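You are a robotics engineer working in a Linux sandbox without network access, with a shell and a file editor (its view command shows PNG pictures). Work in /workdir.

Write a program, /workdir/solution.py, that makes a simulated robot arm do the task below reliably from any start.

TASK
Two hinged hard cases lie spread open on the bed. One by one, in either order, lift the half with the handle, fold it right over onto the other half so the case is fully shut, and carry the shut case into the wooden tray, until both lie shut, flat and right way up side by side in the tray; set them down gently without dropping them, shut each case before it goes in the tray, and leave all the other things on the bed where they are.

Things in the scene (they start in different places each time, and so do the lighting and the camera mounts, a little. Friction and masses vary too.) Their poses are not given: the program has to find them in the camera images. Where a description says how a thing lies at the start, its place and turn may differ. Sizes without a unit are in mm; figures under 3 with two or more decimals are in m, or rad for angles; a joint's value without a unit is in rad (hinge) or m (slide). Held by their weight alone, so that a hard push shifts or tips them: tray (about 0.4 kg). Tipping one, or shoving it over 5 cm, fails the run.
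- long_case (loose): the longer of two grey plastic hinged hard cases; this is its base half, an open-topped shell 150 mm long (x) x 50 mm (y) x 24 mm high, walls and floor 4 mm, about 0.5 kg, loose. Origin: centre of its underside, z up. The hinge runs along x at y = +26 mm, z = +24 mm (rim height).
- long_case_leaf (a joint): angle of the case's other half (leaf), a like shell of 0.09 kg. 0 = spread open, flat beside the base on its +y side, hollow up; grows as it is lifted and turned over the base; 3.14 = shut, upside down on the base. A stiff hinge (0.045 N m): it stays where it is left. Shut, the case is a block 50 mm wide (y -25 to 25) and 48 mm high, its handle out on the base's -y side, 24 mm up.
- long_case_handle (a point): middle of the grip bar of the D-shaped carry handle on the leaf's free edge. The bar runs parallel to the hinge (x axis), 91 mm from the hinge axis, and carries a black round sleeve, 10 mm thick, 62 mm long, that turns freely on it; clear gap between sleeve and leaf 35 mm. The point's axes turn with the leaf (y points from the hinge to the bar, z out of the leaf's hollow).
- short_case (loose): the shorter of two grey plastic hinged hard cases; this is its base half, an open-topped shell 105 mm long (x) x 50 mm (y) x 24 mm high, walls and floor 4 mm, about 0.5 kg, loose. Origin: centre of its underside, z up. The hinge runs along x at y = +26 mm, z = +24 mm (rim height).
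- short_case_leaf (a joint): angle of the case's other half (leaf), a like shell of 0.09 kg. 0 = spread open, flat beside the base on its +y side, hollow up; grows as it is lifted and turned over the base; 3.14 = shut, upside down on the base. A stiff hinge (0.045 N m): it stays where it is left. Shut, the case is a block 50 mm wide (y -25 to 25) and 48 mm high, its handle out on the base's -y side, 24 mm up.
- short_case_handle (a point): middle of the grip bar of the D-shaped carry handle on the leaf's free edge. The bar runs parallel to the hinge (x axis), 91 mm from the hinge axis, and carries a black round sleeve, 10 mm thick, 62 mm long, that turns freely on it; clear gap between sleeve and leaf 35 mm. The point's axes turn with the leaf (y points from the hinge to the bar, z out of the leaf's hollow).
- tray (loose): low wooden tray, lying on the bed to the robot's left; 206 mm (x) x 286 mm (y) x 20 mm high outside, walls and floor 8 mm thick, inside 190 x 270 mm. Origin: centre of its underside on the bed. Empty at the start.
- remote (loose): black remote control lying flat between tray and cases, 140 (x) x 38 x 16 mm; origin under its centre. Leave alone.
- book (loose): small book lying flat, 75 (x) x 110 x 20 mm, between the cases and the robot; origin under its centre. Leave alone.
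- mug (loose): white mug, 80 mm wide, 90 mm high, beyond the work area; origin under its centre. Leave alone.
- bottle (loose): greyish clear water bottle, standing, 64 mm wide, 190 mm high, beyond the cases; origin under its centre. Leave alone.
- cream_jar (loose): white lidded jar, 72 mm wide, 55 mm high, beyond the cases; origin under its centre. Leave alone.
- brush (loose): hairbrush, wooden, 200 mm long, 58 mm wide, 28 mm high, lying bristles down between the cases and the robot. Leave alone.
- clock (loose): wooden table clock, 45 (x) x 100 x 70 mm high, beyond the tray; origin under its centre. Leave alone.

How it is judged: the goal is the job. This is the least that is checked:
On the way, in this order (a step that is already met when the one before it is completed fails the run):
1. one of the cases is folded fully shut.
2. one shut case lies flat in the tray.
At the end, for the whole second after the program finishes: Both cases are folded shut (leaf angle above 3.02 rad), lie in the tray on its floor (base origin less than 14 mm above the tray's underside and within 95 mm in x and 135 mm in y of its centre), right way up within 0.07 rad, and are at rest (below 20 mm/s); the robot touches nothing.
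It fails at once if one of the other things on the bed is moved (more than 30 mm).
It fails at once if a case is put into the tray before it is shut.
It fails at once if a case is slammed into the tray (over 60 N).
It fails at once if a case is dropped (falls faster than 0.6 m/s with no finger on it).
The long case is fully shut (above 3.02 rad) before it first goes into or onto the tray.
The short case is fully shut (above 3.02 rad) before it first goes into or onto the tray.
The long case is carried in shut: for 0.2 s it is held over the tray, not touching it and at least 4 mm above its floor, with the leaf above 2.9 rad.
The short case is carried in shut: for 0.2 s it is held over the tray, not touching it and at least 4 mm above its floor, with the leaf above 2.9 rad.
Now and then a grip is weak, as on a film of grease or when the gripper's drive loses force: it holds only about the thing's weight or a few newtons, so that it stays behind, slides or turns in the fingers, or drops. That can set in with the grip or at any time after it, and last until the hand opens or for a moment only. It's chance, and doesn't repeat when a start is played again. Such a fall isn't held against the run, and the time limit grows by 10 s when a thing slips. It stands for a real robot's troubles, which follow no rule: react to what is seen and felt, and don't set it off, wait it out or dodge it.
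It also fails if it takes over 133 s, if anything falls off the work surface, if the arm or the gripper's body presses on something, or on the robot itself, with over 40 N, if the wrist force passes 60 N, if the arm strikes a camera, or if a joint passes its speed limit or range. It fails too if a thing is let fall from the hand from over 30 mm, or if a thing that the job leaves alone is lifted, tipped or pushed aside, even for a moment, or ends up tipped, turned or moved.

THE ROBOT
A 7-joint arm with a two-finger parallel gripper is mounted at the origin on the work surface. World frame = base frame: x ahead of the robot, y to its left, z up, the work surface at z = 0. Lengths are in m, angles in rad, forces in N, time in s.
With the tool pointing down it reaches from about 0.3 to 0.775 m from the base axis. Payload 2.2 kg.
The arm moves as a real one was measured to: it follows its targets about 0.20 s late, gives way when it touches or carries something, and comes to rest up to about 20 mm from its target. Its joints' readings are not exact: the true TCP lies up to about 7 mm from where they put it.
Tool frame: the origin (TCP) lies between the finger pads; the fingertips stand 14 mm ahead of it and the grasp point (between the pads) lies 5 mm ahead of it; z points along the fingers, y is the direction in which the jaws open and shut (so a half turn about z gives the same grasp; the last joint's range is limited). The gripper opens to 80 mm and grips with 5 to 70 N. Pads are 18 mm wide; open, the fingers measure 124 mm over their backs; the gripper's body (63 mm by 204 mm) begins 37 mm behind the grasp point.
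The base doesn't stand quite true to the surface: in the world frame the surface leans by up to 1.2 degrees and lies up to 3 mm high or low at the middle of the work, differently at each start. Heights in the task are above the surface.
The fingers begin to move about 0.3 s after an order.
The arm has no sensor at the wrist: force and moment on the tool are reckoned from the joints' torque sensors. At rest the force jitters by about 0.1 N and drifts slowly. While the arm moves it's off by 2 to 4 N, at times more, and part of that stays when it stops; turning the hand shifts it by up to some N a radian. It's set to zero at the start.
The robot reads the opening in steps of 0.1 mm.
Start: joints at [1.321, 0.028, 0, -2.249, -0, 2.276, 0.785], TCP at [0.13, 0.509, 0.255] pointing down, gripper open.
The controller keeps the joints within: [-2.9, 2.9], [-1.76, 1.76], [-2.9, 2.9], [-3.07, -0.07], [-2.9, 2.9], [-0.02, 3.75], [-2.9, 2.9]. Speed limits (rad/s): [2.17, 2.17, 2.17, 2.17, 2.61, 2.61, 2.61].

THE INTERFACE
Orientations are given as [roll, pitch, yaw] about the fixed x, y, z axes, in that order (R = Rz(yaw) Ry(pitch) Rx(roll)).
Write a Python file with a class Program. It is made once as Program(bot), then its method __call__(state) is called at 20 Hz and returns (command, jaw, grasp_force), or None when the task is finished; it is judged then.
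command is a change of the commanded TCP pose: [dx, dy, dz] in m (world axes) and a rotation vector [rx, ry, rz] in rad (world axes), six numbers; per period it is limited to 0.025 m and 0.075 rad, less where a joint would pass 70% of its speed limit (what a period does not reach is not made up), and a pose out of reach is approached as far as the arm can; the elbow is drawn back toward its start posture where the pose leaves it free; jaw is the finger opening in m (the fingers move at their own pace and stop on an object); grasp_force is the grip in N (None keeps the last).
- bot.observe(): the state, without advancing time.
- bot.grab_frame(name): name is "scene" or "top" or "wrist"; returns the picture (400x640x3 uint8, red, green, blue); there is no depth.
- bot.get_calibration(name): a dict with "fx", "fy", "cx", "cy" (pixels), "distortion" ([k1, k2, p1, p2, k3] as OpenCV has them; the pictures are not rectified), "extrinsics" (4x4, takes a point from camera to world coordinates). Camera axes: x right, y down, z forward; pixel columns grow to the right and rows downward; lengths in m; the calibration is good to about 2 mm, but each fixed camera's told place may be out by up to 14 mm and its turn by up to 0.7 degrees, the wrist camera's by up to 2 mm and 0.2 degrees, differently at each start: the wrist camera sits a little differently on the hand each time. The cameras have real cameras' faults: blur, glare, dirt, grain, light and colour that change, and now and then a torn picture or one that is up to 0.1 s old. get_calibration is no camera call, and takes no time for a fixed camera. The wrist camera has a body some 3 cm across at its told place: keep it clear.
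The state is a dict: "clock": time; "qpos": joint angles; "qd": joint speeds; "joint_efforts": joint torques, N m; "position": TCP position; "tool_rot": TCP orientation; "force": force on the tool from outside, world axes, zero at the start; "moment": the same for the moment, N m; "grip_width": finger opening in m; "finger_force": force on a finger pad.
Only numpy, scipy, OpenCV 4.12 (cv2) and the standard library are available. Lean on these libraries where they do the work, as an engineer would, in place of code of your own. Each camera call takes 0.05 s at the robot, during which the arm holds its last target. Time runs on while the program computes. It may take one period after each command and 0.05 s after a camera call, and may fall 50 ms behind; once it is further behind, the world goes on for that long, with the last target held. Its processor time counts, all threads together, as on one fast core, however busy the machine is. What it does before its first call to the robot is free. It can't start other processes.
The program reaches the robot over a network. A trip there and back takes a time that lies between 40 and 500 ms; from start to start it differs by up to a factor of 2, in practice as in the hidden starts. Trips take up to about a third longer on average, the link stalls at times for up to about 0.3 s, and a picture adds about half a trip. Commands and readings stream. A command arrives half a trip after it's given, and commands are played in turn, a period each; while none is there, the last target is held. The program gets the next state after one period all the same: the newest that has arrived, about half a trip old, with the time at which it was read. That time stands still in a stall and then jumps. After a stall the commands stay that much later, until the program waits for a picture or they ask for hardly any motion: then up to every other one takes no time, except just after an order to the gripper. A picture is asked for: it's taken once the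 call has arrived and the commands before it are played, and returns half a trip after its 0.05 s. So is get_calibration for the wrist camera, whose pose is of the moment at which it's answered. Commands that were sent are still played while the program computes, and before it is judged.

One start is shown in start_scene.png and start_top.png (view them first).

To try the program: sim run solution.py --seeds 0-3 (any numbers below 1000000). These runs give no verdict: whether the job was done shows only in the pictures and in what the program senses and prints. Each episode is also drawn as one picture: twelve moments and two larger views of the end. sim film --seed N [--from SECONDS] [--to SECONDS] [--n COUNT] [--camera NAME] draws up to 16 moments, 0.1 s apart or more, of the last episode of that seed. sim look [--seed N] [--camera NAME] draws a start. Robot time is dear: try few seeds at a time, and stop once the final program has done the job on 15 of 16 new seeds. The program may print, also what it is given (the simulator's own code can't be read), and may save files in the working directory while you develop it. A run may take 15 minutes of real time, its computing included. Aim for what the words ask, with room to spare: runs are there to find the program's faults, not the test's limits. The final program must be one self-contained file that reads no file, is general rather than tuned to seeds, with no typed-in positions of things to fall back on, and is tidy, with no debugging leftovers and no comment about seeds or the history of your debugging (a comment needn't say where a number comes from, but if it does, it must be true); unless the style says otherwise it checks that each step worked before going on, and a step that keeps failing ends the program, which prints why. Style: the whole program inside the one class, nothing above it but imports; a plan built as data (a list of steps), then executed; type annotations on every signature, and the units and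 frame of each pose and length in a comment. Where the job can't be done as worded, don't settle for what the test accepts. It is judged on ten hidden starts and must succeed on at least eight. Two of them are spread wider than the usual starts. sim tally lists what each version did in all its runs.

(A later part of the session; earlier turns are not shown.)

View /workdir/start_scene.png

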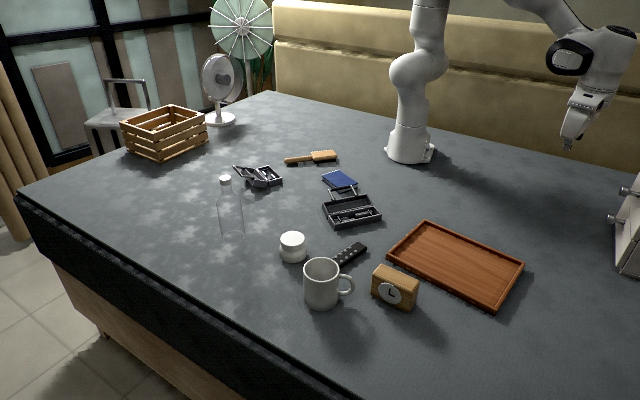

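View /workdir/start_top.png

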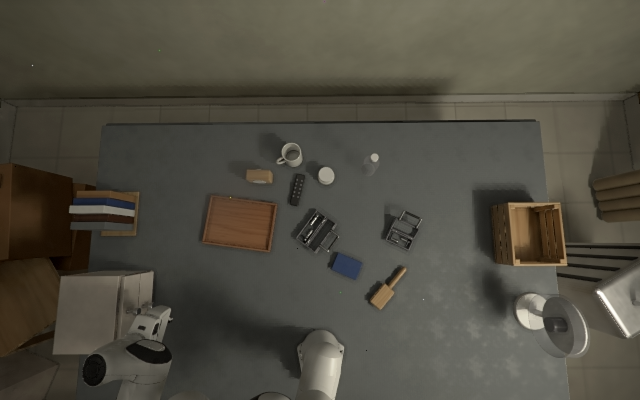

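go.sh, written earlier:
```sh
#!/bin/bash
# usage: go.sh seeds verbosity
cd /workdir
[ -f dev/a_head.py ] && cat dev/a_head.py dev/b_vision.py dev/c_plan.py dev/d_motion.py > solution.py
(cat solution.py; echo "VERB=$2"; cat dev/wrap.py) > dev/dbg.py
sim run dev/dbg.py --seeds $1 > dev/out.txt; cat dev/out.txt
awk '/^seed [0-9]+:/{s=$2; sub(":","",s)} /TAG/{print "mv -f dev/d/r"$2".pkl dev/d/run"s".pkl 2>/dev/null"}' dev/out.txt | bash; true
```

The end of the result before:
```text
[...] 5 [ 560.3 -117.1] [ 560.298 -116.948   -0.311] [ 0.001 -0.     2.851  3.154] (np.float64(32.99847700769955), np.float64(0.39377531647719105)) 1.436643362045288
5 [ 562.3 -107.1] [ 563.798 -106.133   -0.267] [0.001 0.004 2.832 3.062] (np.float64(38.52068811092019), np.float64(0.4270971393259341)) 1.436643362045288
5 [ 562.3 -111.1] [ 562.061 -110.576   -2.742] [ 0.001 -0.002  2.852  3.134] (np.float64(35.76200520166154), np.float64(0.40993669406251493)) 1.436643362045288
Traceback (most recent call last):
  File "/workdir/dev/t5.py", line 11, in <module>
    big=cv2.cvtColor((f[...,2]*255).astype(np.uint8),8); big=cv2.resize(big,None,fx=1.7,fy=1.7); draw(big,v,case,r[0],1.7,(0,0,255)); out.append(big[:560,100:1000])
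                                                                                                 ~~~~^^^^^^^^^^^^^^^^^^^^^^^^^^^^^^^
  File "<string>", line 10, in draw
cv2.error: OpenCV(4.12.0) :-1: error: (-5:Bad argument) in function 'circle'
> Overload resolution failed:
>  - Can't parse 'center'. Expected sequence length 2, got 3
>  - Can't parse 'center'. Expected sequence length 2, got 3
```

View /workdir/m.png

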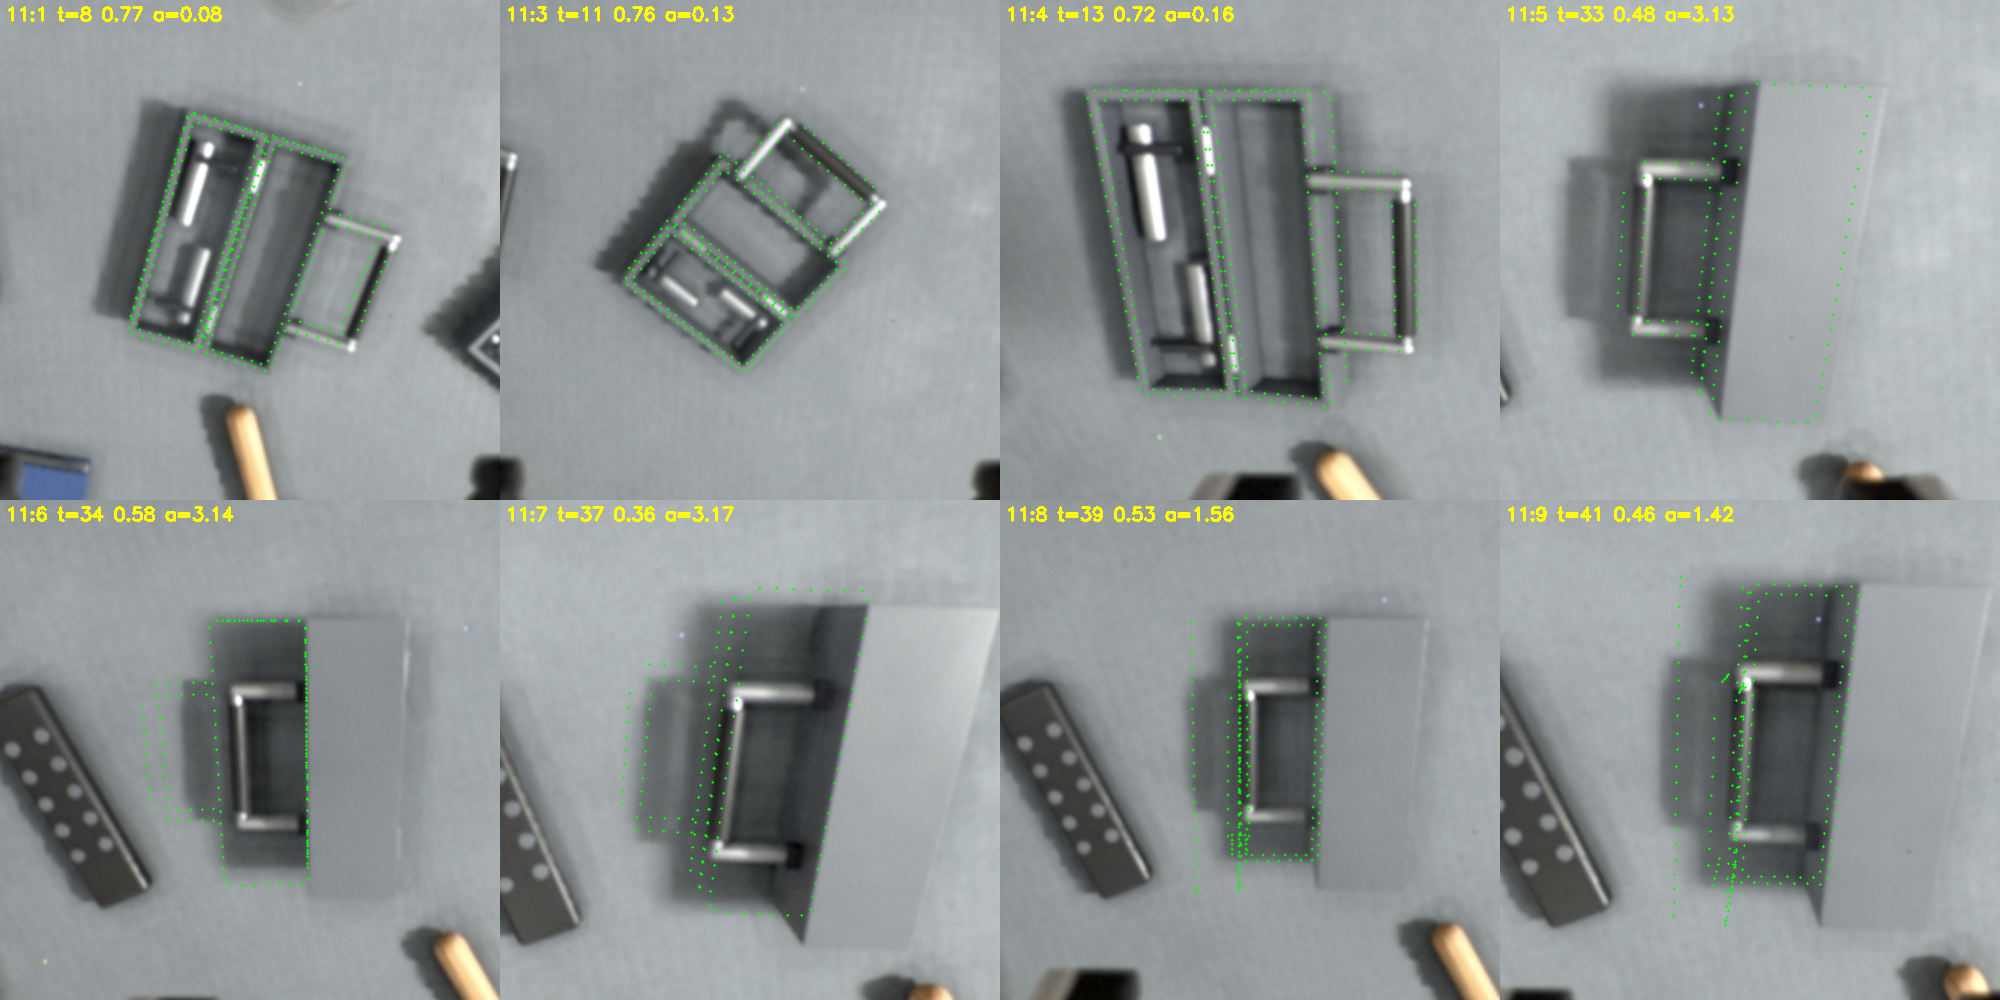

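```bash
cd /workdir && sed -i 's/    for p in pix\[0\]\[seen/    pix=pix[...,:2]\/pix[...,2:]\n    for p in pix[0][seen/' dev/tv.py; sed -i 's/\[0\]\[0\].mean(0)\*1.7/[0][0].mean(0); m=m[:2]\/m[2]*1.7/' dev/show.py; rm m.png; OMP_NUM_THREADS=1 python3 dev/t5.py
```

View /workdir/m.png

```text
[[ 0.    -0.952 -0.306  0.065]
 [ 1.     0.    -0.    -0.014]
 [ 0.    -0.306  0.952 -0.079]
 [ 0.     0.     0.     1.   ]]
5 [ 562.3 -111.1] [ 562.057 -110.578   -2.694] [ 0.002 -0.002  2.852  3.134] (np.float64(35.825961365480595), np.float64(0.4103060475982236)) 1.3825678825378418
5 [ 560.3 -117.1] [ 560.298 -116.948   -0.311] [ 0.001 -0.     2.851  3.154] (np.float64(32.99847700769955), np.float64(0.39377531647719105)) 1.3825678825378418
5 [ 562.3 -107.1] [ 563.798 -106.133   -0.267] [0.001 0.004 2.832 3.062] (np.float64(38.52068811092019), np.float64(0.4270971393259341)) 1.3825678825378418
5 [ 562.3 -111.1] [ 562.061 -110.576   -2.742] [ 0.001 -0.002  2.852  3.134] (np.float64(35.76200520166154), np.float64(0.40993669406251493)) 1.3825678825378418
6 [ 564.3 -111.1] [ 563.341 -112.181   -4.209] [-0.    -0.001  2.859  3.146] (np.float64(36.50002602925062), np.float64(0.5315933566781813)) 0.7751359939575195
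6 [ 564.3 -113.1] [ 563.358 -112.274   -3.592] [-0.    -0.001  2.858  3.148] (np.float64(36.02182087103406), np.float64(0.5272873035716079)) 0.7751359939575195
6 [ 562.3 -113.1] [ 563.347 -112.213   -4.037] [-0.    -0.001  2.859  3.147] (np.float64(36.36324862868712), np.float64(0.5303586493677277)) 0.7751359939575195
6 [ 562.3 -113.1] [ 563.342 -112.23    -3.883] [-0.    -0.001  2.858  3.147] (np.float64(36.2800998093021), np.float64(0.5296135459770179)) 0.7751359939575195
7 [ 562.3 -111.1] [ 561.658 -109.968   -1.585] [-0.001 -0.003  2.847  3.119] (np.float64(43.39947335431876), np.float64(0.45786170235177803)) 1.6067531108856201
7 [ 560.3 -111.1] [ 561.635 -110.024   -1.623] [-0.    -0.003  2.846  3.119] (np.float64(43.228777680531536), np.float64(0.45680782135421727)) 1.6067531108856201
7 [ 562.3 -111.1] [ 561.655 -109.933   -1.564] [-0.001 -0.002  2.847  3.118] (np.float64(43.45439527222612), np.float64(0.45821635204862043)) 1.6067531108856201
7 [ 556.3 -121.1] [ 558.729 -120.765    1.642] [0.003 0.002 2.847 3.157] (np.float64(40.83292490810996), np.float64(0.4425121861411008)) 1.6067531108856201
8 [ 562.3 -113.1] [ 562.136 -114.032    2.075] [0.    0.001 2.853 3.228] (np.float64(49.40769205726795), np.float64(0.45759853827273217)) 1.4139323234558105
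8 [ 562.3 -113.1] [ 562.041 -114.322    2.   ] [0.001 0.001 2.855 3.236] (np.float64(51.43583745946158), np.float64(0.46814025401486803)) 1.4139323234558105
8 [ 562.3 -113.1] [ 562.24  -113.655    1.739] [-0.     0.001  2.848  3.214] (np.float64(47.80397649831538), np.float64(0.449269897495001)) 1.4139323234558105
8 [ 562.3 -113.1] [ 562.043 -114.327    1.978] [0.001 0.    2.856 3.236] (np.float64(51.371312444320665), np.float64(0.4678026523849258)) 1.4139323234558105
```

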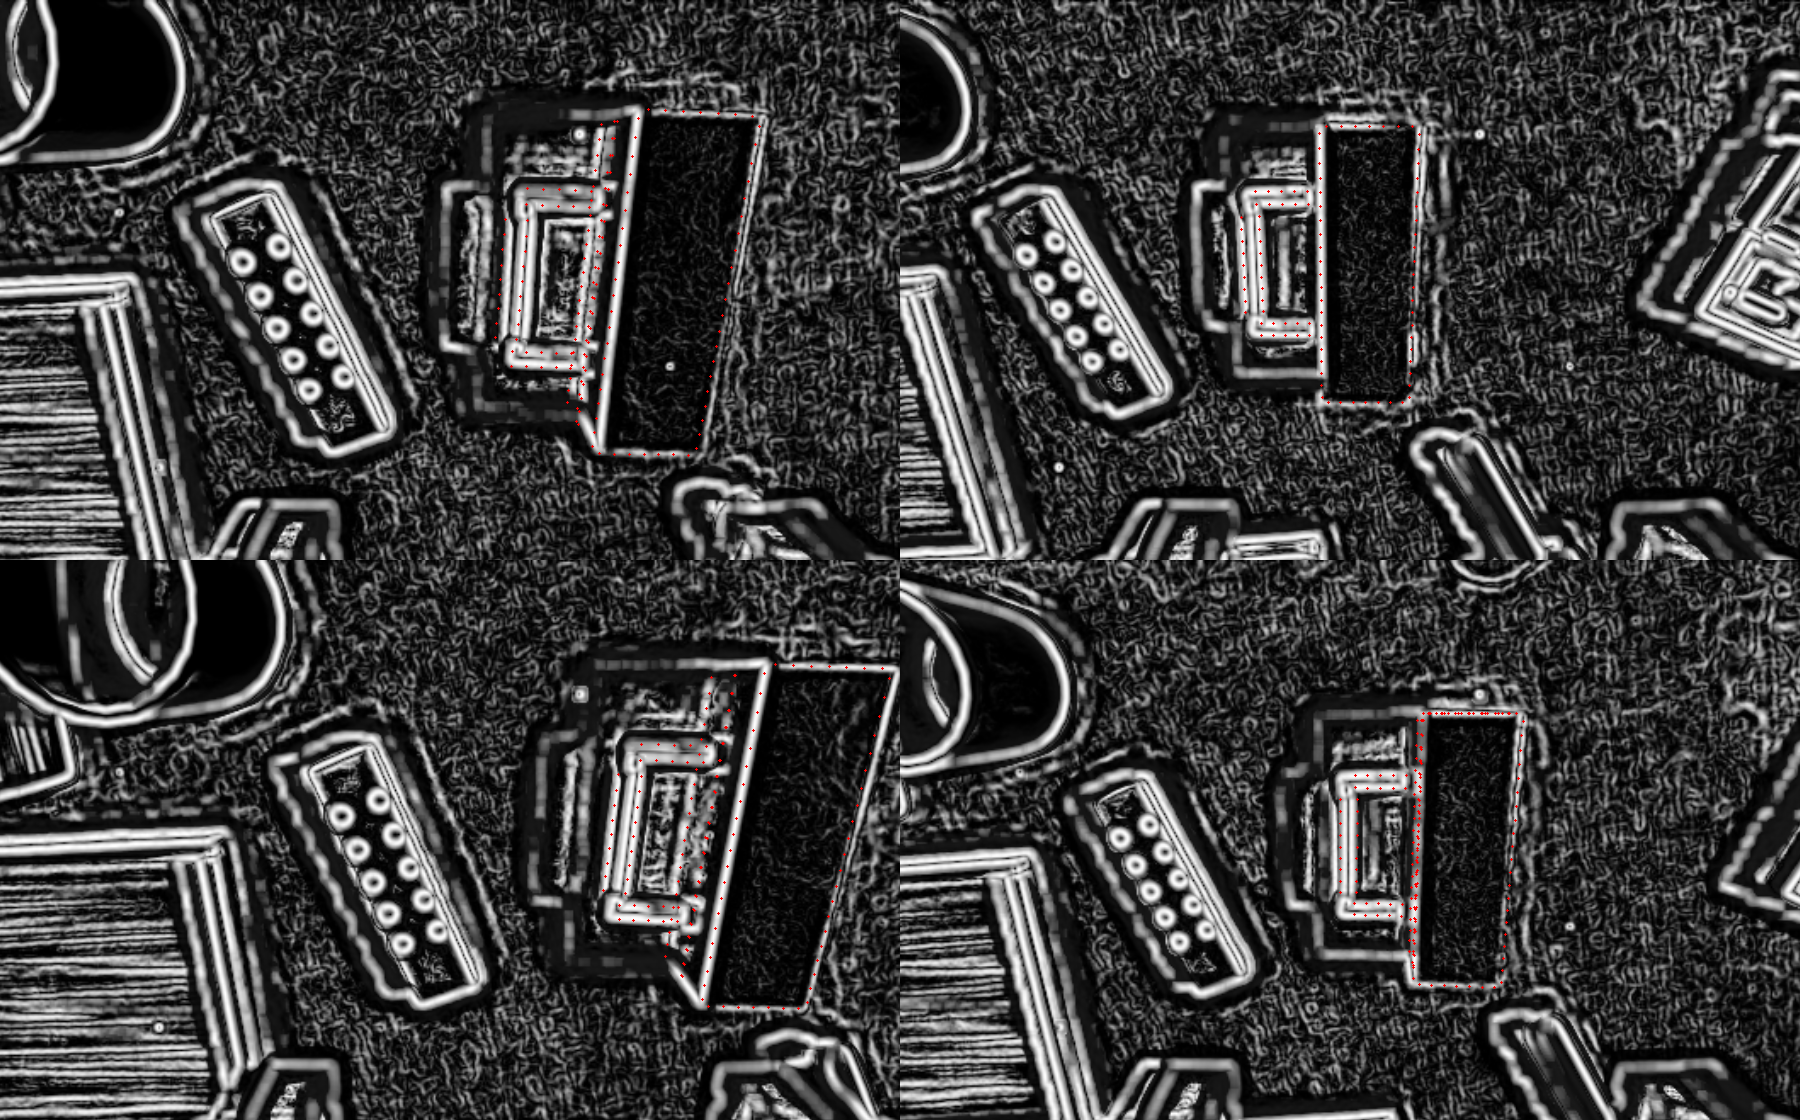

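```bash
cd /workdir && python3 - <<'E'
import sys; sys.path.insert(0,'dev'); from ed import F
f=F('solution.py')
f.rep('''        weight *= np.where(edges.lit.any(1), facing * facing, 1)  # and so does a rim seen edge on
''','''        weight *= np.where(edges.lit.any(1), facing * facing, 1)  # and so does a rim seen edge on
        back_or_handle = edges.on_leaf & ((edges.points[:, 2] == 0) | (edges.radius != 0))
        weight *= back_or_handle | (poses[:, 6:] < cls.COVERED_ANGLE)  # little else of a folded case shows
''')
f.rep("    RELEASE_ANGLE, DRAW_ANGLE, SHUT_ANGLE = 2.7, 0.8, 3.06  # leaf angles, rad","    DRAW_ANGLE, COVERED_ANGLE, RELEASE_ANGLE, SHUT_ANGLE = 0.8, 2.55, 2.7, 3.03  # leaf angles, rad")
f.rep("    KNOWN_SPREAD = np.array([0.02, 0.02, 0.002, 0.010, 0.010, 0.2, 0.2])","    SHUT_SPREAD = np.array([0.02, 0.02, 0.004, 0.010, 0.010, 0.2, 0.015])")
f.rep("    GOOD_FIT = 0.5 ","    GOOD_FIT = 0.42 ")
f.rep("        best = evidence.argmax()\n","        best = (evidence * strength).argmax()\n")
f.between("        aside = np.interp(","    def _fold(",'''        aside = np.interp(case.pose[6], [0.4, 1.2, 2.0], [0.15, 0.06, -0.02])
        view = yield from self._look(self._hand_at(case.pose, np.array([0, aside, 0]), 0), self.TRAVEL_Z, yaw)
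        field = self._sharp_edges(view)
        if case.pose[6] < self.COVERED_ANGLE:
            poses = self._varied(case.pose, [0], case.pose[6] + np.arange(-0.3, 0.31, 0.04), (-0.003, 0.003))
            guesses, spread = self._scan(view, field, case, poses, 0.006, 0.0015, 4), self.NEW_SPREAD
        else:
            poses = self._varied(case.pose, np.arange(-0.12, 0.13, 0.02), (np.pi, 2.9, 2.7))
            guesses, spread = self._scan(view, field, case, poses, 0.021, 0.0015, 4), self.SHUT_SPREAD
        pose, _, strength = self._best_fit(view, field, case, guesses, spread)
        if strength < self.GOOD_FIT:
            case.loose = True
            raise self.Setback("its shape does not fit the wrist picture")
        case.pose = pose

    def _search_case(self, case: Body) -> Action:
        """Finds a case again that got away near its last known pose, however it now lies."""
        view = yield from self._look(case.pose[:3], self.SURVEY_Z - 0.04, self.goal[3])
        field = self._sharp_edges(view)
        poses = self._varied(case.pose, (-0.06, 0, 0.06), np.arange(0, np.pi, 0.06))
        guesses = self._scan(view, field, case, poses, 0.012, 0.002, 5)
        poses = self._varied(case.pose, np.arange(-0.3, 0.31, 0.04), [np.pi], (0, 0.012))
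        guesses += self._scan(view, field, case, poses, 0.07, 0.002, 5)
        pose, _, strength = self._best_fit(view, field, case, guesses, self.LOOSE_SPREAD)
        if strength < self.GOOD_FIT:
            raise self.Setback("it is not to be found again")
        case.pose, case.loose = pose, False

''')
f.rep("if case.pose[6] > self.RELEASE_ANGLE - 0.15:","if case.pose[6] > self.COVERED_ANGLE:")
f.rep("fit[3] > self.GOOD_FIT + 0.1]","fit[3] > self.GOOD_FIT + 0.08]")
f.rep('''        case.pose[6] = np.pi
''','''        print("   touch", round((self._hand()[2] - arc[-1][2]) * 1e3, 1))
        case.pose[2] += self._hand()[2] - arc[-1][2]
        case.pose[6] = np.pi
''')
f.save()
E
OMP_NUM_THREADS=1 python3 dev/t5.py; dev/go.sh 22 2; python3 dev/show.py 22
```

View /workdir/m.png

```text
[[ 0.    -0.952 -0.306  0.065]
 [ 1.     0.    -0.    -0.014]
 [ 0.    -0.306  0.952 -0.079]
 [ 0.     0.     0.     1.   ]]
5 [ 562.3 -111.1] [ 562.146 -110.404   -3.247] [-0.    -0.002  2.852  3.126] (np.float64(38.855837929265455), np.float64(0.5570956246069326)) 1.3310859203338623
5 [ 562.3 -111.1] [ 562.145 -110.404   -3.256] [-0.    -0.002  2.852  3.126] (np.float64(38.86684962190217), np.float64(0.5571981809857183)) 1.3310859203338623
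5 [ 562.3 -111.1] [ 562.147 -110.405   -3.246] [-0.    -0.002  2.852  3.126] (np.float64(38.87341392798443), np.float64(0.5572591782874706)) 1.3310859203338623
5 [ 560.3 -111.1] [ 562.123 -110.395   -2.127] [ 0.    -0.002  2.85   3.135] (np.float64(37.596641711551406), np.float64(0.5452824839608154)) 1.3310859203338623
6 [ 564.3 -111.1] [ 563.344 -112.205   -4.084] [-0.    -0.001  2.859  3.146] (np.float64(36.37620150564919), np.float64(0.5304755434555516)) 1.0456113815307617
6 [ 564.3 -113.1] [ 563.358 -112.274   -3.592] [-0.    -0.001  2.858  3.148] (np.float64(36.02182087103406), np.float64(0.5272873035716079)) 1.0456113815307617
6 [ 562.3 -113.1] [ 563.606 -112.765   -0.888] [0.    0.003 2.853 3.152] (np.float64(34.54214058805788), np.float64(0.5140727745220655)) 1.0456113815307617
6 [ 562.3 -113.1] [ 563.599 -112.767   -0.865] [0.    0.003 2.853 3.152] (np.float64(34.63580169268137), np.float64(0.514925221777099)) 1.0456113815307617
7 [ 560.3 -111.1] [ 561.765 -110.646    0.776] [0.    0.004 2.844 3.155] (np.float64(40.61538176455765), np.float64(0.5785082674413699)) 1.0140728950500488
7 [ 560.3 -111.1] [ 561.618 -110.506   -0.436] [0.    0.    2.844 3.141] (np.float64(39.245516135980964), np.float64(0.566168332388153)) 1.0140728950500488
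7 [ 560.3 -111.1] [ 561.823 -110.698    1.346] [0.001 0.004 2.843 3.161] (np.float64(40.64630318525646), np.float64(0.5785601590854524)) 1.0140728950500488
7 [ 560.3 -111.1] [ 561.593 -110.488   -0.612] [ 0.    -0.     2.845  3.139] (np.float64(39.113947965855886), np.float64(0.5650039800583126)) 1.0140728950500488
8 [ 562.3 -111.1] [ 562.584 -111.839   -3.94 ] [-0.    -0.002  2.854  3.145] (np.float64(32.93247034751248), np.float64(0.5002624022571447)) 1.058122158050537
8 [ 562.3 -111.1] [ 562.601 -111.861   -3.398] [-0.    -0.002  2.853  3.148] (np.float64(32.26900973780671), np.float64(0.494208257097049)) 1.058122158050537
8 [ 562.3 -111.1] [ 562.675 -111.926   -2.46 ] [ 0.    -0.001  2.851  3.151] (np.float64(30.795448013517102), np.float64(0.48079349292285783)) 1.058122158050537
8 [ 562.3 -111.1] [ 562.593 -111.839   -3.97 ] [-0.    -0.002  2.854  3.145] (np.float64(32.92809929902839), np.float64(0.5002243416848651)) 1.058122158050537
seed 22: stopped at 1.01 s: the program stopped with an error, or used up its computing time (1.01 s)
  peaks (forces smoothed over 0.04 s; joint_speed as a share of its limit): {'wrist_N': 0.02, 'joint_speed': 0.0}
  printed:
    Traceback (most recent call last):
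      File "/workdir/dev/dbg.py", line 1010, in __call__
        r=super().__call__(st)
      File "/workdir/dev/dbg.py", line 975, in __call__
        return next(self.run, None)
      File "/workdir/dev/dbg.py", line 961, in _execute
        yield from step.action(*step.args)
      File "/workdir/dev/dbg.py", line 988, in f
        yield from st.action(*a)
      File "/workdir/dev/dbg.py", line 730, in _map_bed
        score, (x, y, yaw), solids = self._find_thing(self.top, name, self.mapped)
                                     ~~~~~~~~~~~~~~~~^^^^^^^^^^^^^^^^^^^^^^^^^^^^^
      File "/workdir/dev/dbg.py", line 374, in _find_thing
        score, places = self._match(view, getattr(view, channel), self._edges(lines, extent / 10),
                        ~~~~~~~~~~~^^^^^^^^^^^^^^^^^^^^^^^^^^^^^^^^^^^^^^^^^^^^^^^^^^^^^^^^^^^^^^^
      File "/workdir/dev/dbg.py", line 256, in _match
        rows, columns = np.array(gradient.shape[:2]) - 2 * pad
                                 ^^^^^^^^
    NameError: name 'gradient' is not defined
    0.2 > map the bed
seed 22 drawn, picture: /workdir/pics/film_11_22.png
1 run
Traceback (most recent call last):
  File "/workdir/dev/show.py", line 6, in <module>
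    s,*idx=arg.split(':'); d=pickle.load(open(f'dev/d/run{s}.pkl','rb'))
                                         ~~~~^^^^^^^^^^^^^^^^^^^^^^^^^^
FileNotFoundError: [Errno 2] No such file or directory: 'dev/d/run22.pkl'
```

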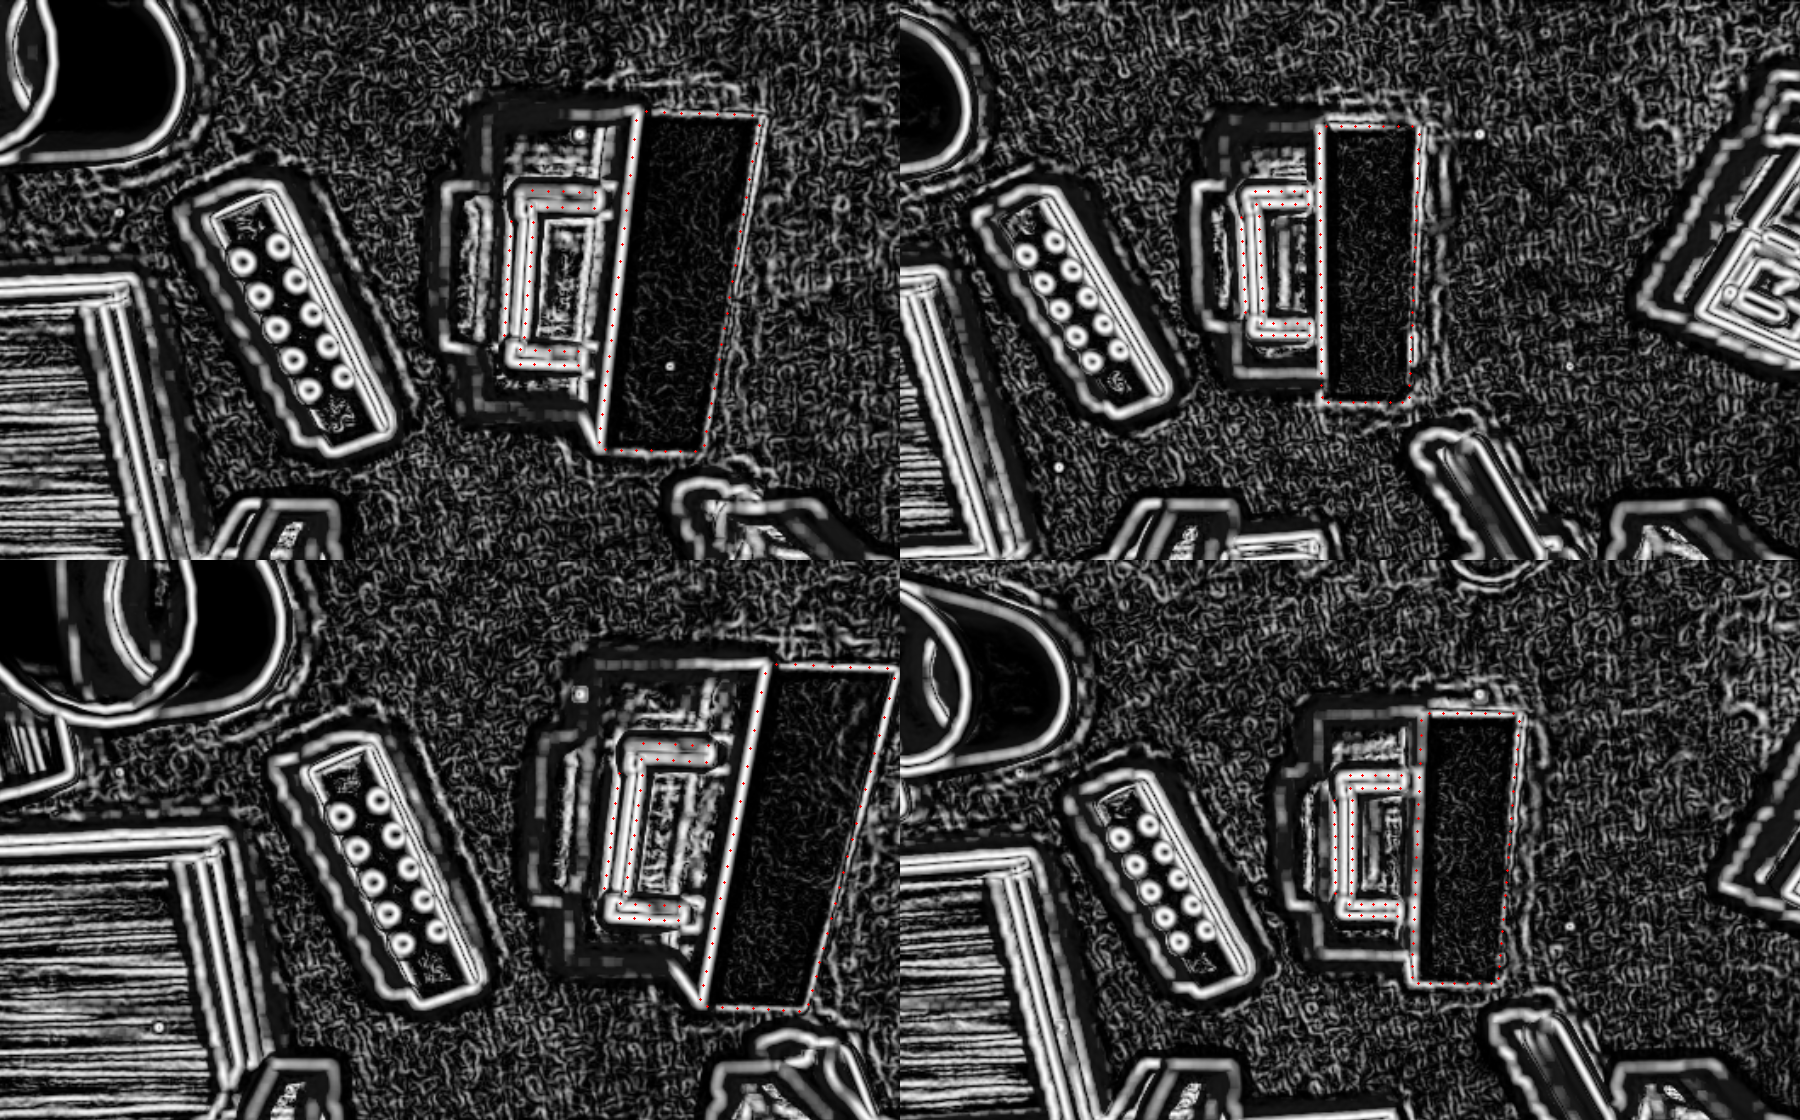

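```bash
cd /workdir && sed -i 's/np.array(gradient.shape/np.array(field.shape/' solution.py; grep -n gradient solution.py; dev/go.sh 22 2; python3 dev/show.py 22
```

View /workdir/m.png

```text
165:        """For body poses (n, 7): each edge point's homogeneous pixel, its normal in the picture, the sign that the gradient
211:        """Per pixel: the gradient, and 0 to 1 for its size; one of size faint counts half."""
seed 22: stopped at 133.01 s: out of time (133.01 s, 2.15 s of it while the program computed)
  peaks (forces smoothed over 0.04 s; joint_speed as a share of its limit): {'wrist_N': 10.18, 'joint_speed': 0.39}
  printed:
    0.2 > map the bed
    0.2 > measure the tray
          4.4 err [ -2.4  -3.4  -4.   17.  -10.6 -16.8] F [0.8 0.5 1.7] w 80.0 0.0 z 330
       fit tray [532.8 351.3   0.8] [-0.005 -0.004  0.037  0.   ] 68 0.96
    5.1 > find a case
          8.2 err [ -2.1   8.2   0.1 -20.6  -2.6  15. ] F [-2.1  1.4  0.8] w 80.0 0.0 z 330
       fit long case [ 473.5 -311.6    3.5] [0.002 0.001 0.227 0.062] 84 0.47
       fit short case [ 495.5 -306.6    3.3] [0.003 0.001 0.229 0.073] 135 0.72
    8.7 > find the other case
          11.2 err [-1.2 -2.5 -0.4 19.5  8.1 -1.9] F [-0.4  1.9  0.9] w 80.0 0.0 z 330
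       fit long case [523.9  89.5  -2.4] [-0.001  0.001  3.286  0.233] 142 0.68
    11.8 > choose the order
       fold long case 0.01 (-1, 0.0, 0.0, 0.0, 0.0)
       fold short case 1.93 (0, 0.2, 0.0, 0.0, 0.0)
    12.0 > measure the first case
          13.9 err [  3.5  -2.7   1.7 -28.3  -2.1  22.1] F [-2.   3.3  0.5] w 80.0 0.0 z 225
       fit long case [522.6  91.4  -3.9] [ 0.005 -0.004  3.297  0.206] 125 0.68
    14.5 > fold the first case
       fold long case 0.0 (-1, 0.0, 0.0, 0.0, 0.0)
          16.6 err [-3.6  1.4  0.8 25.1 -2.9 -5.9] F [-2.3  1.4  0.6] w 34.0 0.0 z 69
          18.6 err [-2.1 -0.   3.1  7.   2.2  2. ] F [ 0.6  0.4 -0.2] w 34.0 0.0 z 44
          19.8 err [-0.1  0.1  0.9 -2.   2.5 -0.2] F [-1.6  2.4  0.1] w 34.0 0.0 z 44
          21.0 err [ 0.2  1.4 -0.1 -0.   1.3 -0.4] F [-0.5  0.4 -0.9] w 9.1 30.0 z 45
          25.4 err [ 1.4  3.3  1.4 -7.8 17.2 -5.6] F [-1.5  3.   3.2] w 9.1 30.0 z 64
          26.6 err [  1.5  -0.   -0.4 -12.8  14.5  -2.7] F [-0.6  0.7  1.2] w 28.0 0.0 z 64
    27.2 > press the first case shut
          28.6 err [  8.7  -1.1  -3.6 -29.6  -0.7 -14. ] F [-1.3  0.9  1.2] w 0.4 0.0 z 92
          31.2 err [-4.7 -2.1  6.7 24.9  3.8 10.7] F [-0.8  0.5  3.3] w 0.4 1.2 z 55
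          32.4 err [-4.7 -2.1  9.6 24.9  3.8 10.7] F [-1.9 -0.5  4.9] w 0.4 2.2 z 52
          33.6 err [-4.7 -2.1 12.6 24.8  3.8 10.6] F [-3.  -1.2  7.5] w 0.4 3.3 z 49
       touch 3.6
    34.2 > check that the first case is shut
          35.9 err [ 0.1 -1.9  0.6 28.4 -5.5 -6.9] F [ 0.3  1.6 -1.4] w 68.0 0.0 z 225
       fit long case [525.4  90.4   0.4] [ 0.008 -0.003  3.289  3.148] 49 0.65
    36.6 > carry the first case
       carry z 0.07 yaw [0.147 0.037]
          38.6 err [-6.2  2.4 -1.2 -0.6  1.7 15.8] F [-1.7  0.1 -0.6] w 68.0 0.0 z 73
          40.8 err [-1.8  0.8  3.4 -5.   2.   2.4] F [ 0.6  0.2 -1.3] w 68.0 0.0 z 25
          41.9 err [-0.6  0.4  1.1 -6.1  1.9  1.3] F [1.3 0.4 0.5] w 68.0 0.0 z 25
          43.0 err [ 0.2  0.6  0.   0.8  0.5 -0.5] F [-1.   0.9  0. ] w 49.6 65.0 z 27
          44.6 err [  7.5  -0.1 -18.2 -10.1  -5.4  -9.9] F [-3.5  1.  -5.6] w 49.6 65.0 z 70
          48.3 err [-9.6 -6.5  2.9 12.3  9.  17.9] F [-1.5  1.  -5.1] w 49.6 65.0 z 55
          50.4 err [ 0.1 -1.3  2.7  0.1 -0.3  9.3] F [-1.5  2.2 -6.7] w 49.6 65.0 z 31
          51.6 err [ 0.4 -1.1  5.4  0.6 -1.1  7.8] F [-1.6  1.1 -6.4] w 49.6 65.0 z 28
          52.8 err [ 0.7 -0.9  8.   0.6 -0.9  5.5] F [-1.4  1.1 -1.9] w 49.6 65.0 z 25
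          54.0 err [ 4.5  2.  11.8  0.7  4.9 -3.2] F [0.6 0.5 0.9] w 64.1 0.0 z 25
    54.8 > check the first case in the tray
          56.5 err [  6.3   4.5   9.4   4.4  10.6 -19.2] F [-0.7 -0.3 -0.7] w 64.1 0.0 z 225
       fit long case [539.1 414.8  10.7] [ 0.001 -0.     3.156  2.902] 37 0.54
    57.1 s, check the first case in the tray: it does not lie shut and flat in its half of the tray
    57.1 > measure the first case
          58.5 err [-0.5 -1.5 -0.5  2.5 -1.2 -5.4] F [-0.5  1.   0.8] w 64.1 0.0 z 225
       fit long case [533.4 414.2   9.4] [0.004 0.    3.186 2.906] 37 0.55
    59.1 > fold the first case
    59.1 > press the first case shut
          61.1 err [ -1.2   1.5  -0.1 -28.5 -16.9  15.8] F [-1.4  1.8  0.2] w 0.4 0.0 z 101
          63.5 err [-0.3 -5.3  4.5  5.  -1.2  0.2] F [-1.3  0.7  1.7] w 0.4 0.0 z 68
          64.7 err [-0.3 -5.3  4.5  5.  -1.2  0.2] F [-0.8 -0.2 -0. ] w 0.4 0.0 z 65
          65.9 err [-0.2 -5.3  6.   5.  -0.8 -0.2] F [-0.2  0.2 -0.1] w 0.4 0.7 z 62
       touch -3.0
    66.4 > check that the first case is shut
          68.1 err [  5.9  -0.6   1.7  11.9   8.3 -21. ] F [-0.6  1.2 -0.7] w 68.0 0.0 z 225
       fit long case [533.3 407.1   6.8] [0.007 0.001 3.179 3.148] 39 0.56
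    68.7 > carry the first case
       carry z 0.07 yaw [0.037 0.037]
          71.0 err [ -4.6  -0.8  -2.1  -1.  -12.1  13.6] F [-0.3  0.5 -0.5] w 68.0 0.0 z 80
          73.3 err [-2.8 -0.7  4.6 -2.3 -2.4  0.5] F [0.  0.  0.9] w 68.0 0.0 z 32
          74.5 err [-0.6 -0.9  0.8 -4.6 -2.9  1.1] F [-2.  -2.   1.3] w 68.0 0.0 z 32
          75.6 err [ 0.4  0.6  0.2  0.3  1.2 -1.2] F [-1.9 -1.   1.9] w 49.6 65.0 z 33
          77.1 err [  6.    2.9 -19.3   0.5   2.8 -16.5] F [-0.7  0.6 -5.2] w 49.6 65.0 z 70
          79.5 err [ -1.9  -3.    6.2   3.9 -13.7  14. ] F [-1.4 -0.3 -7.4] w 49.6 65.0 z 55
          81.6 err [-3.3 -3.1  1.8  4.3 -4.6  3.8] F [-2.5  0.5 -5. ] w 49.6 65.0 z 31
          82.8 err [-3.2 -3.   4.6  4.3 -4.2  3.2] F [-2.   0.2 -3.7] w 49.6 65.0 z 28
          83.8 err [ 0.2 -0.2  8.1  4.   2.4 -5.4] F [ 0.1  1.1 -0.5] w 63.9 0.0 z 28
    84.6 > check the first case in the tray
          86.4 err [  2.2   0.2   8.7  21.2  18.8 -17.1] F [1.2 2.1 3.2] w 64.1 0.0 z 225
       fit long case [528.  405.    8.1] [0.004 0.001 3.182 3.15 ] 37 0.54
    87.0 > measure the second case
          90.1 err [ -4.    8.1   1.1 -30.   25.4  22. ] F [-1.3 -0.   0.7] w 64.1 0.0 z 225
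       fit short case [ 495.7 -304.2    5.4] [-0.006 -0.003  0.237  0.105] 100 0.64
    90.7 > fold the second case
       fold short case 0.84 (0, 0.4, 0.0, 0.0, 0.0)
          93.2 err [ -0.4  -0.9   1.2  13.  -18.2  11.1] F [-1.4  0.7  1.4] w 34.0 0.0 z 66
          95.0 err [  4.4   0.6   1.8  -0.5  16.1 -22.5] F [-0.8  2.5  0.2] w 34.0 0.0 z 43
          96.3 err [ 1.2 -0.9 -0.1  8.3  1.5 -5. ] F [-0.1  0.3  0.5] w 34.0 0.0 z 43
          97.4 err [-0.4  0.9 -0.2 -1.5  0.6  1.9] F [-0.5  2.   0.5] w 9.1 30.0 z 43
          102.4 err [-2.9  1.3  3.3 -4.8 -0.2 -4.8] F [-0.1 -1.7  2.6] w 9.1 30.0 z 74
          103.6 err [-4.2  2.  -0.3 -2.6  3.1  0.3] F [-1.2  0.3  1.3] w 28.0 0.0 z 74
    104.2 > press the second case shut
          105.8 err [ 2.6 -0.  -6.3  3.   9.5  8.9] F [-1.  -0.   3.5] w 0.4 0.0 z 101
          108.2 err [ -7.7   4.5   9.  -24.2  -6.6  -1.6] F [-4.1 -1.4  2.5] w 0.4 0.5 z 65
          109.4 err [ -7.2   3.9   9.2 -24.2  -8.   -2.5] F [ 0.4 -0.1  2.4] w 0.4 0.5 z 62
          110.7 err [ -8.2   4.5   7.7 -24.2  -5.7  -0.1] F [-0.3  0.8 -0.7] w 0.4 0.2 z 59
       touch -1.3
    111.2 > check that the second case is shut
          112.9 err [ -1.9   3.3   3.9 -23.3 -21.2 -15.7] F [0.4 0.7 1.6] w 68.0 0.0 z 225
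       fit short case [ 493.7 -306.4    7. ] [-0.009 -0.001  0.217  3.132] 55 0.76
    113.5 > carry the second case
       carry z 0.071 yaw [0.217 0.037]
          115.5 err [-5.7 -1.7 -1.4  7.4 15.9 12.8] F [-1.1  0.3 -0.2] w 68.0 0.0 z 80
          117.6 err [-2.   1.4  3.8 14.4  3.9  0.8] F [-0.5  0.7  1.2] w 68.0 0.0 z 32
          118.8 err [-0.   0.5  1.1  0.4  2.5 -0.7] F [-0.9 -1.5  0.9] w 68.0 0.0 z 32
          119.9 err [ 0.8  0.7  0.1  0.6 -0.7 -0.4] F [-1.9  0.8  0.8] w 49.6 64.9 z 33
          121.4 err [  5.1  -1.4 -18.7   0.9 -11.   -6. ] F [ 0.3 -0.5 -5.2] w 49.6 64.9 z 71
          126.3 err [ -8.5 -10.1   5.2  -3.3 -14.8  29.7] F [-1.2  1.7 -5.9] w 49.6 64.9 z 56
          128.4 err [  0.8  -1.1   6.5   8.3 -11.7  -3.1] F [-0.8 -0.3 -4.1] w 49.6 64.9 z 32
          129.7 err [  1.1  -0.7   9.3   4.2 -11.5  -5.5] F [-2.9  0.5 -1.9] w 49.6 64.9 z 29
          130.8 err [  4.4   1.2  12.    1.6  -8.  -12.9] F [-2.   0.7  0.7] w 64.1 0.0 z 29
    131.6 > check the second case in the tray
seed 22 drawn, picture: /workdir/pics/film_12_22.png
1 run
Traceback (most recent call last):
  File "/workdir/dev/show.py", line 6, in <module>
    s,*idx=arg.split(':'); d=pickle.load(open(f'dev/d/run{s}.pkl','rb'))
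                                         ~~~~^^^^^^^^^^^^^^^^^^^^^^^^^^
FileNotFoundError: [Errno 2] No such file or directory: 'dev/d/run22.pkl'
```

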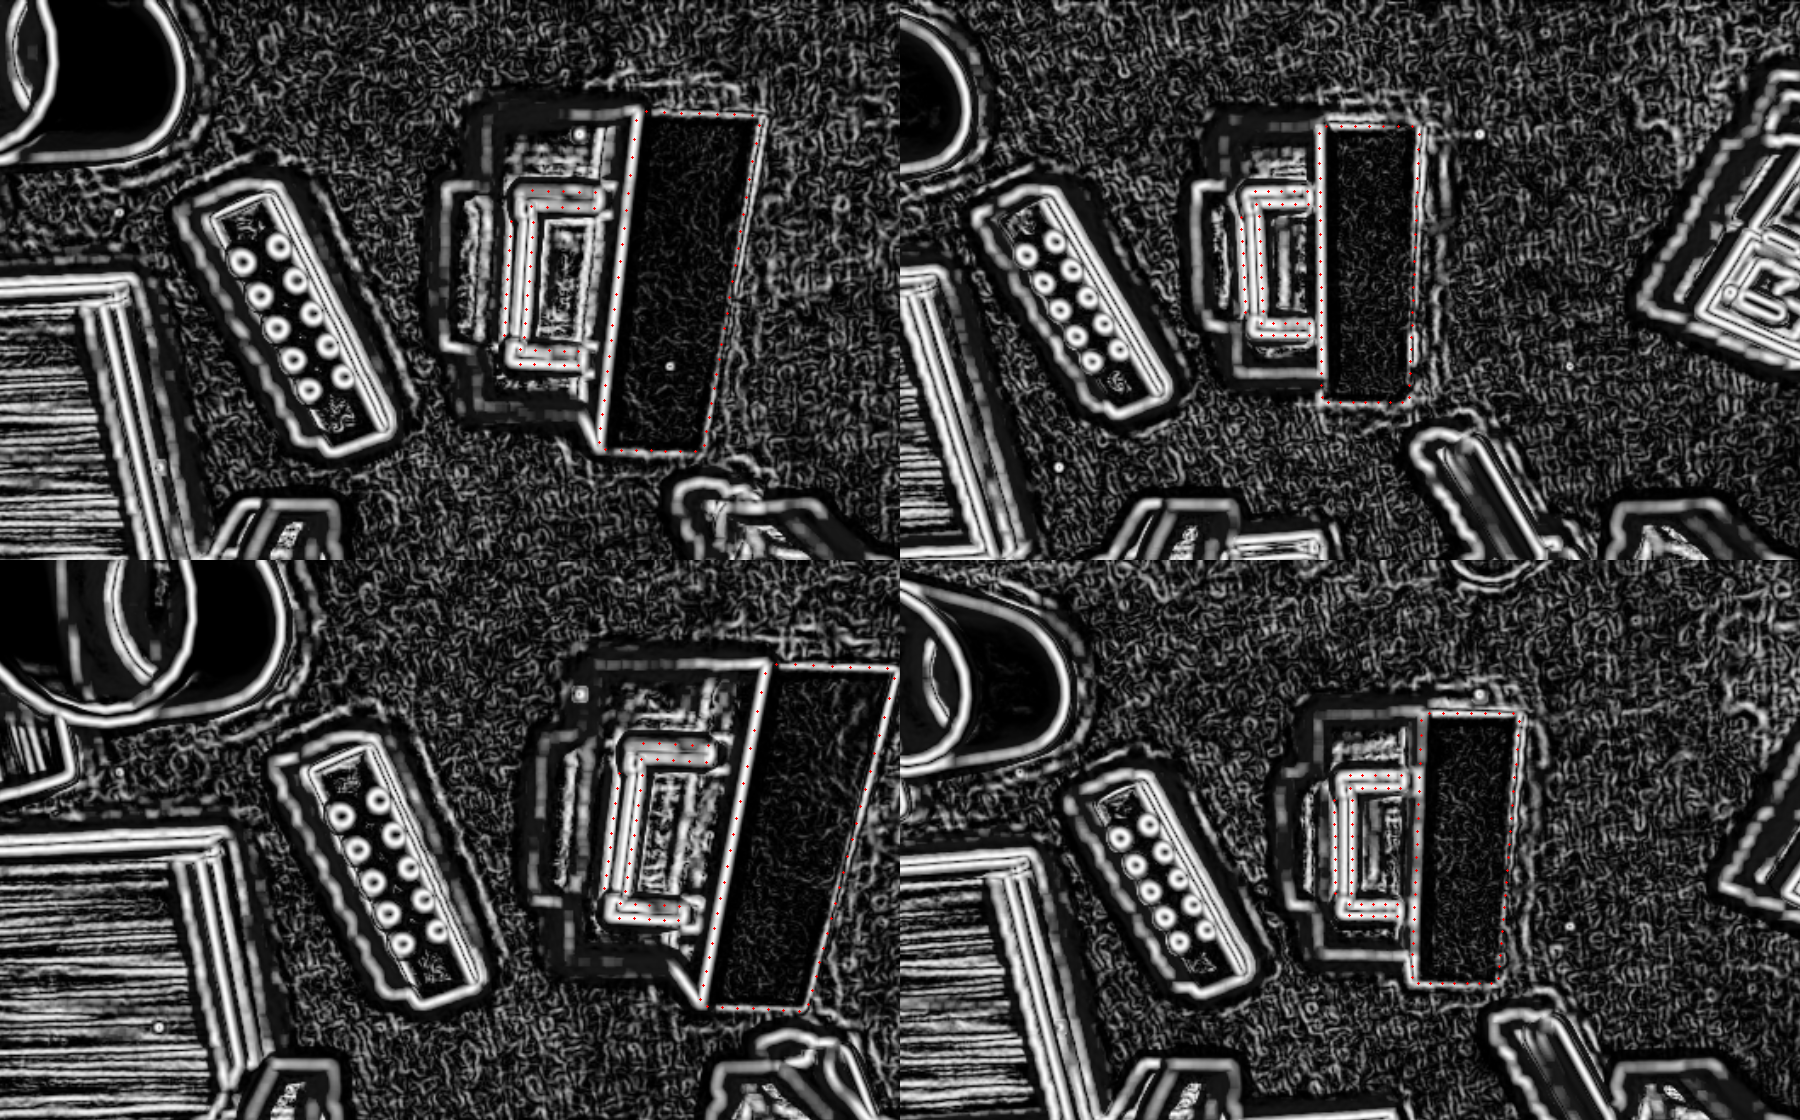

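View /workdir/pics/film_12_22.png

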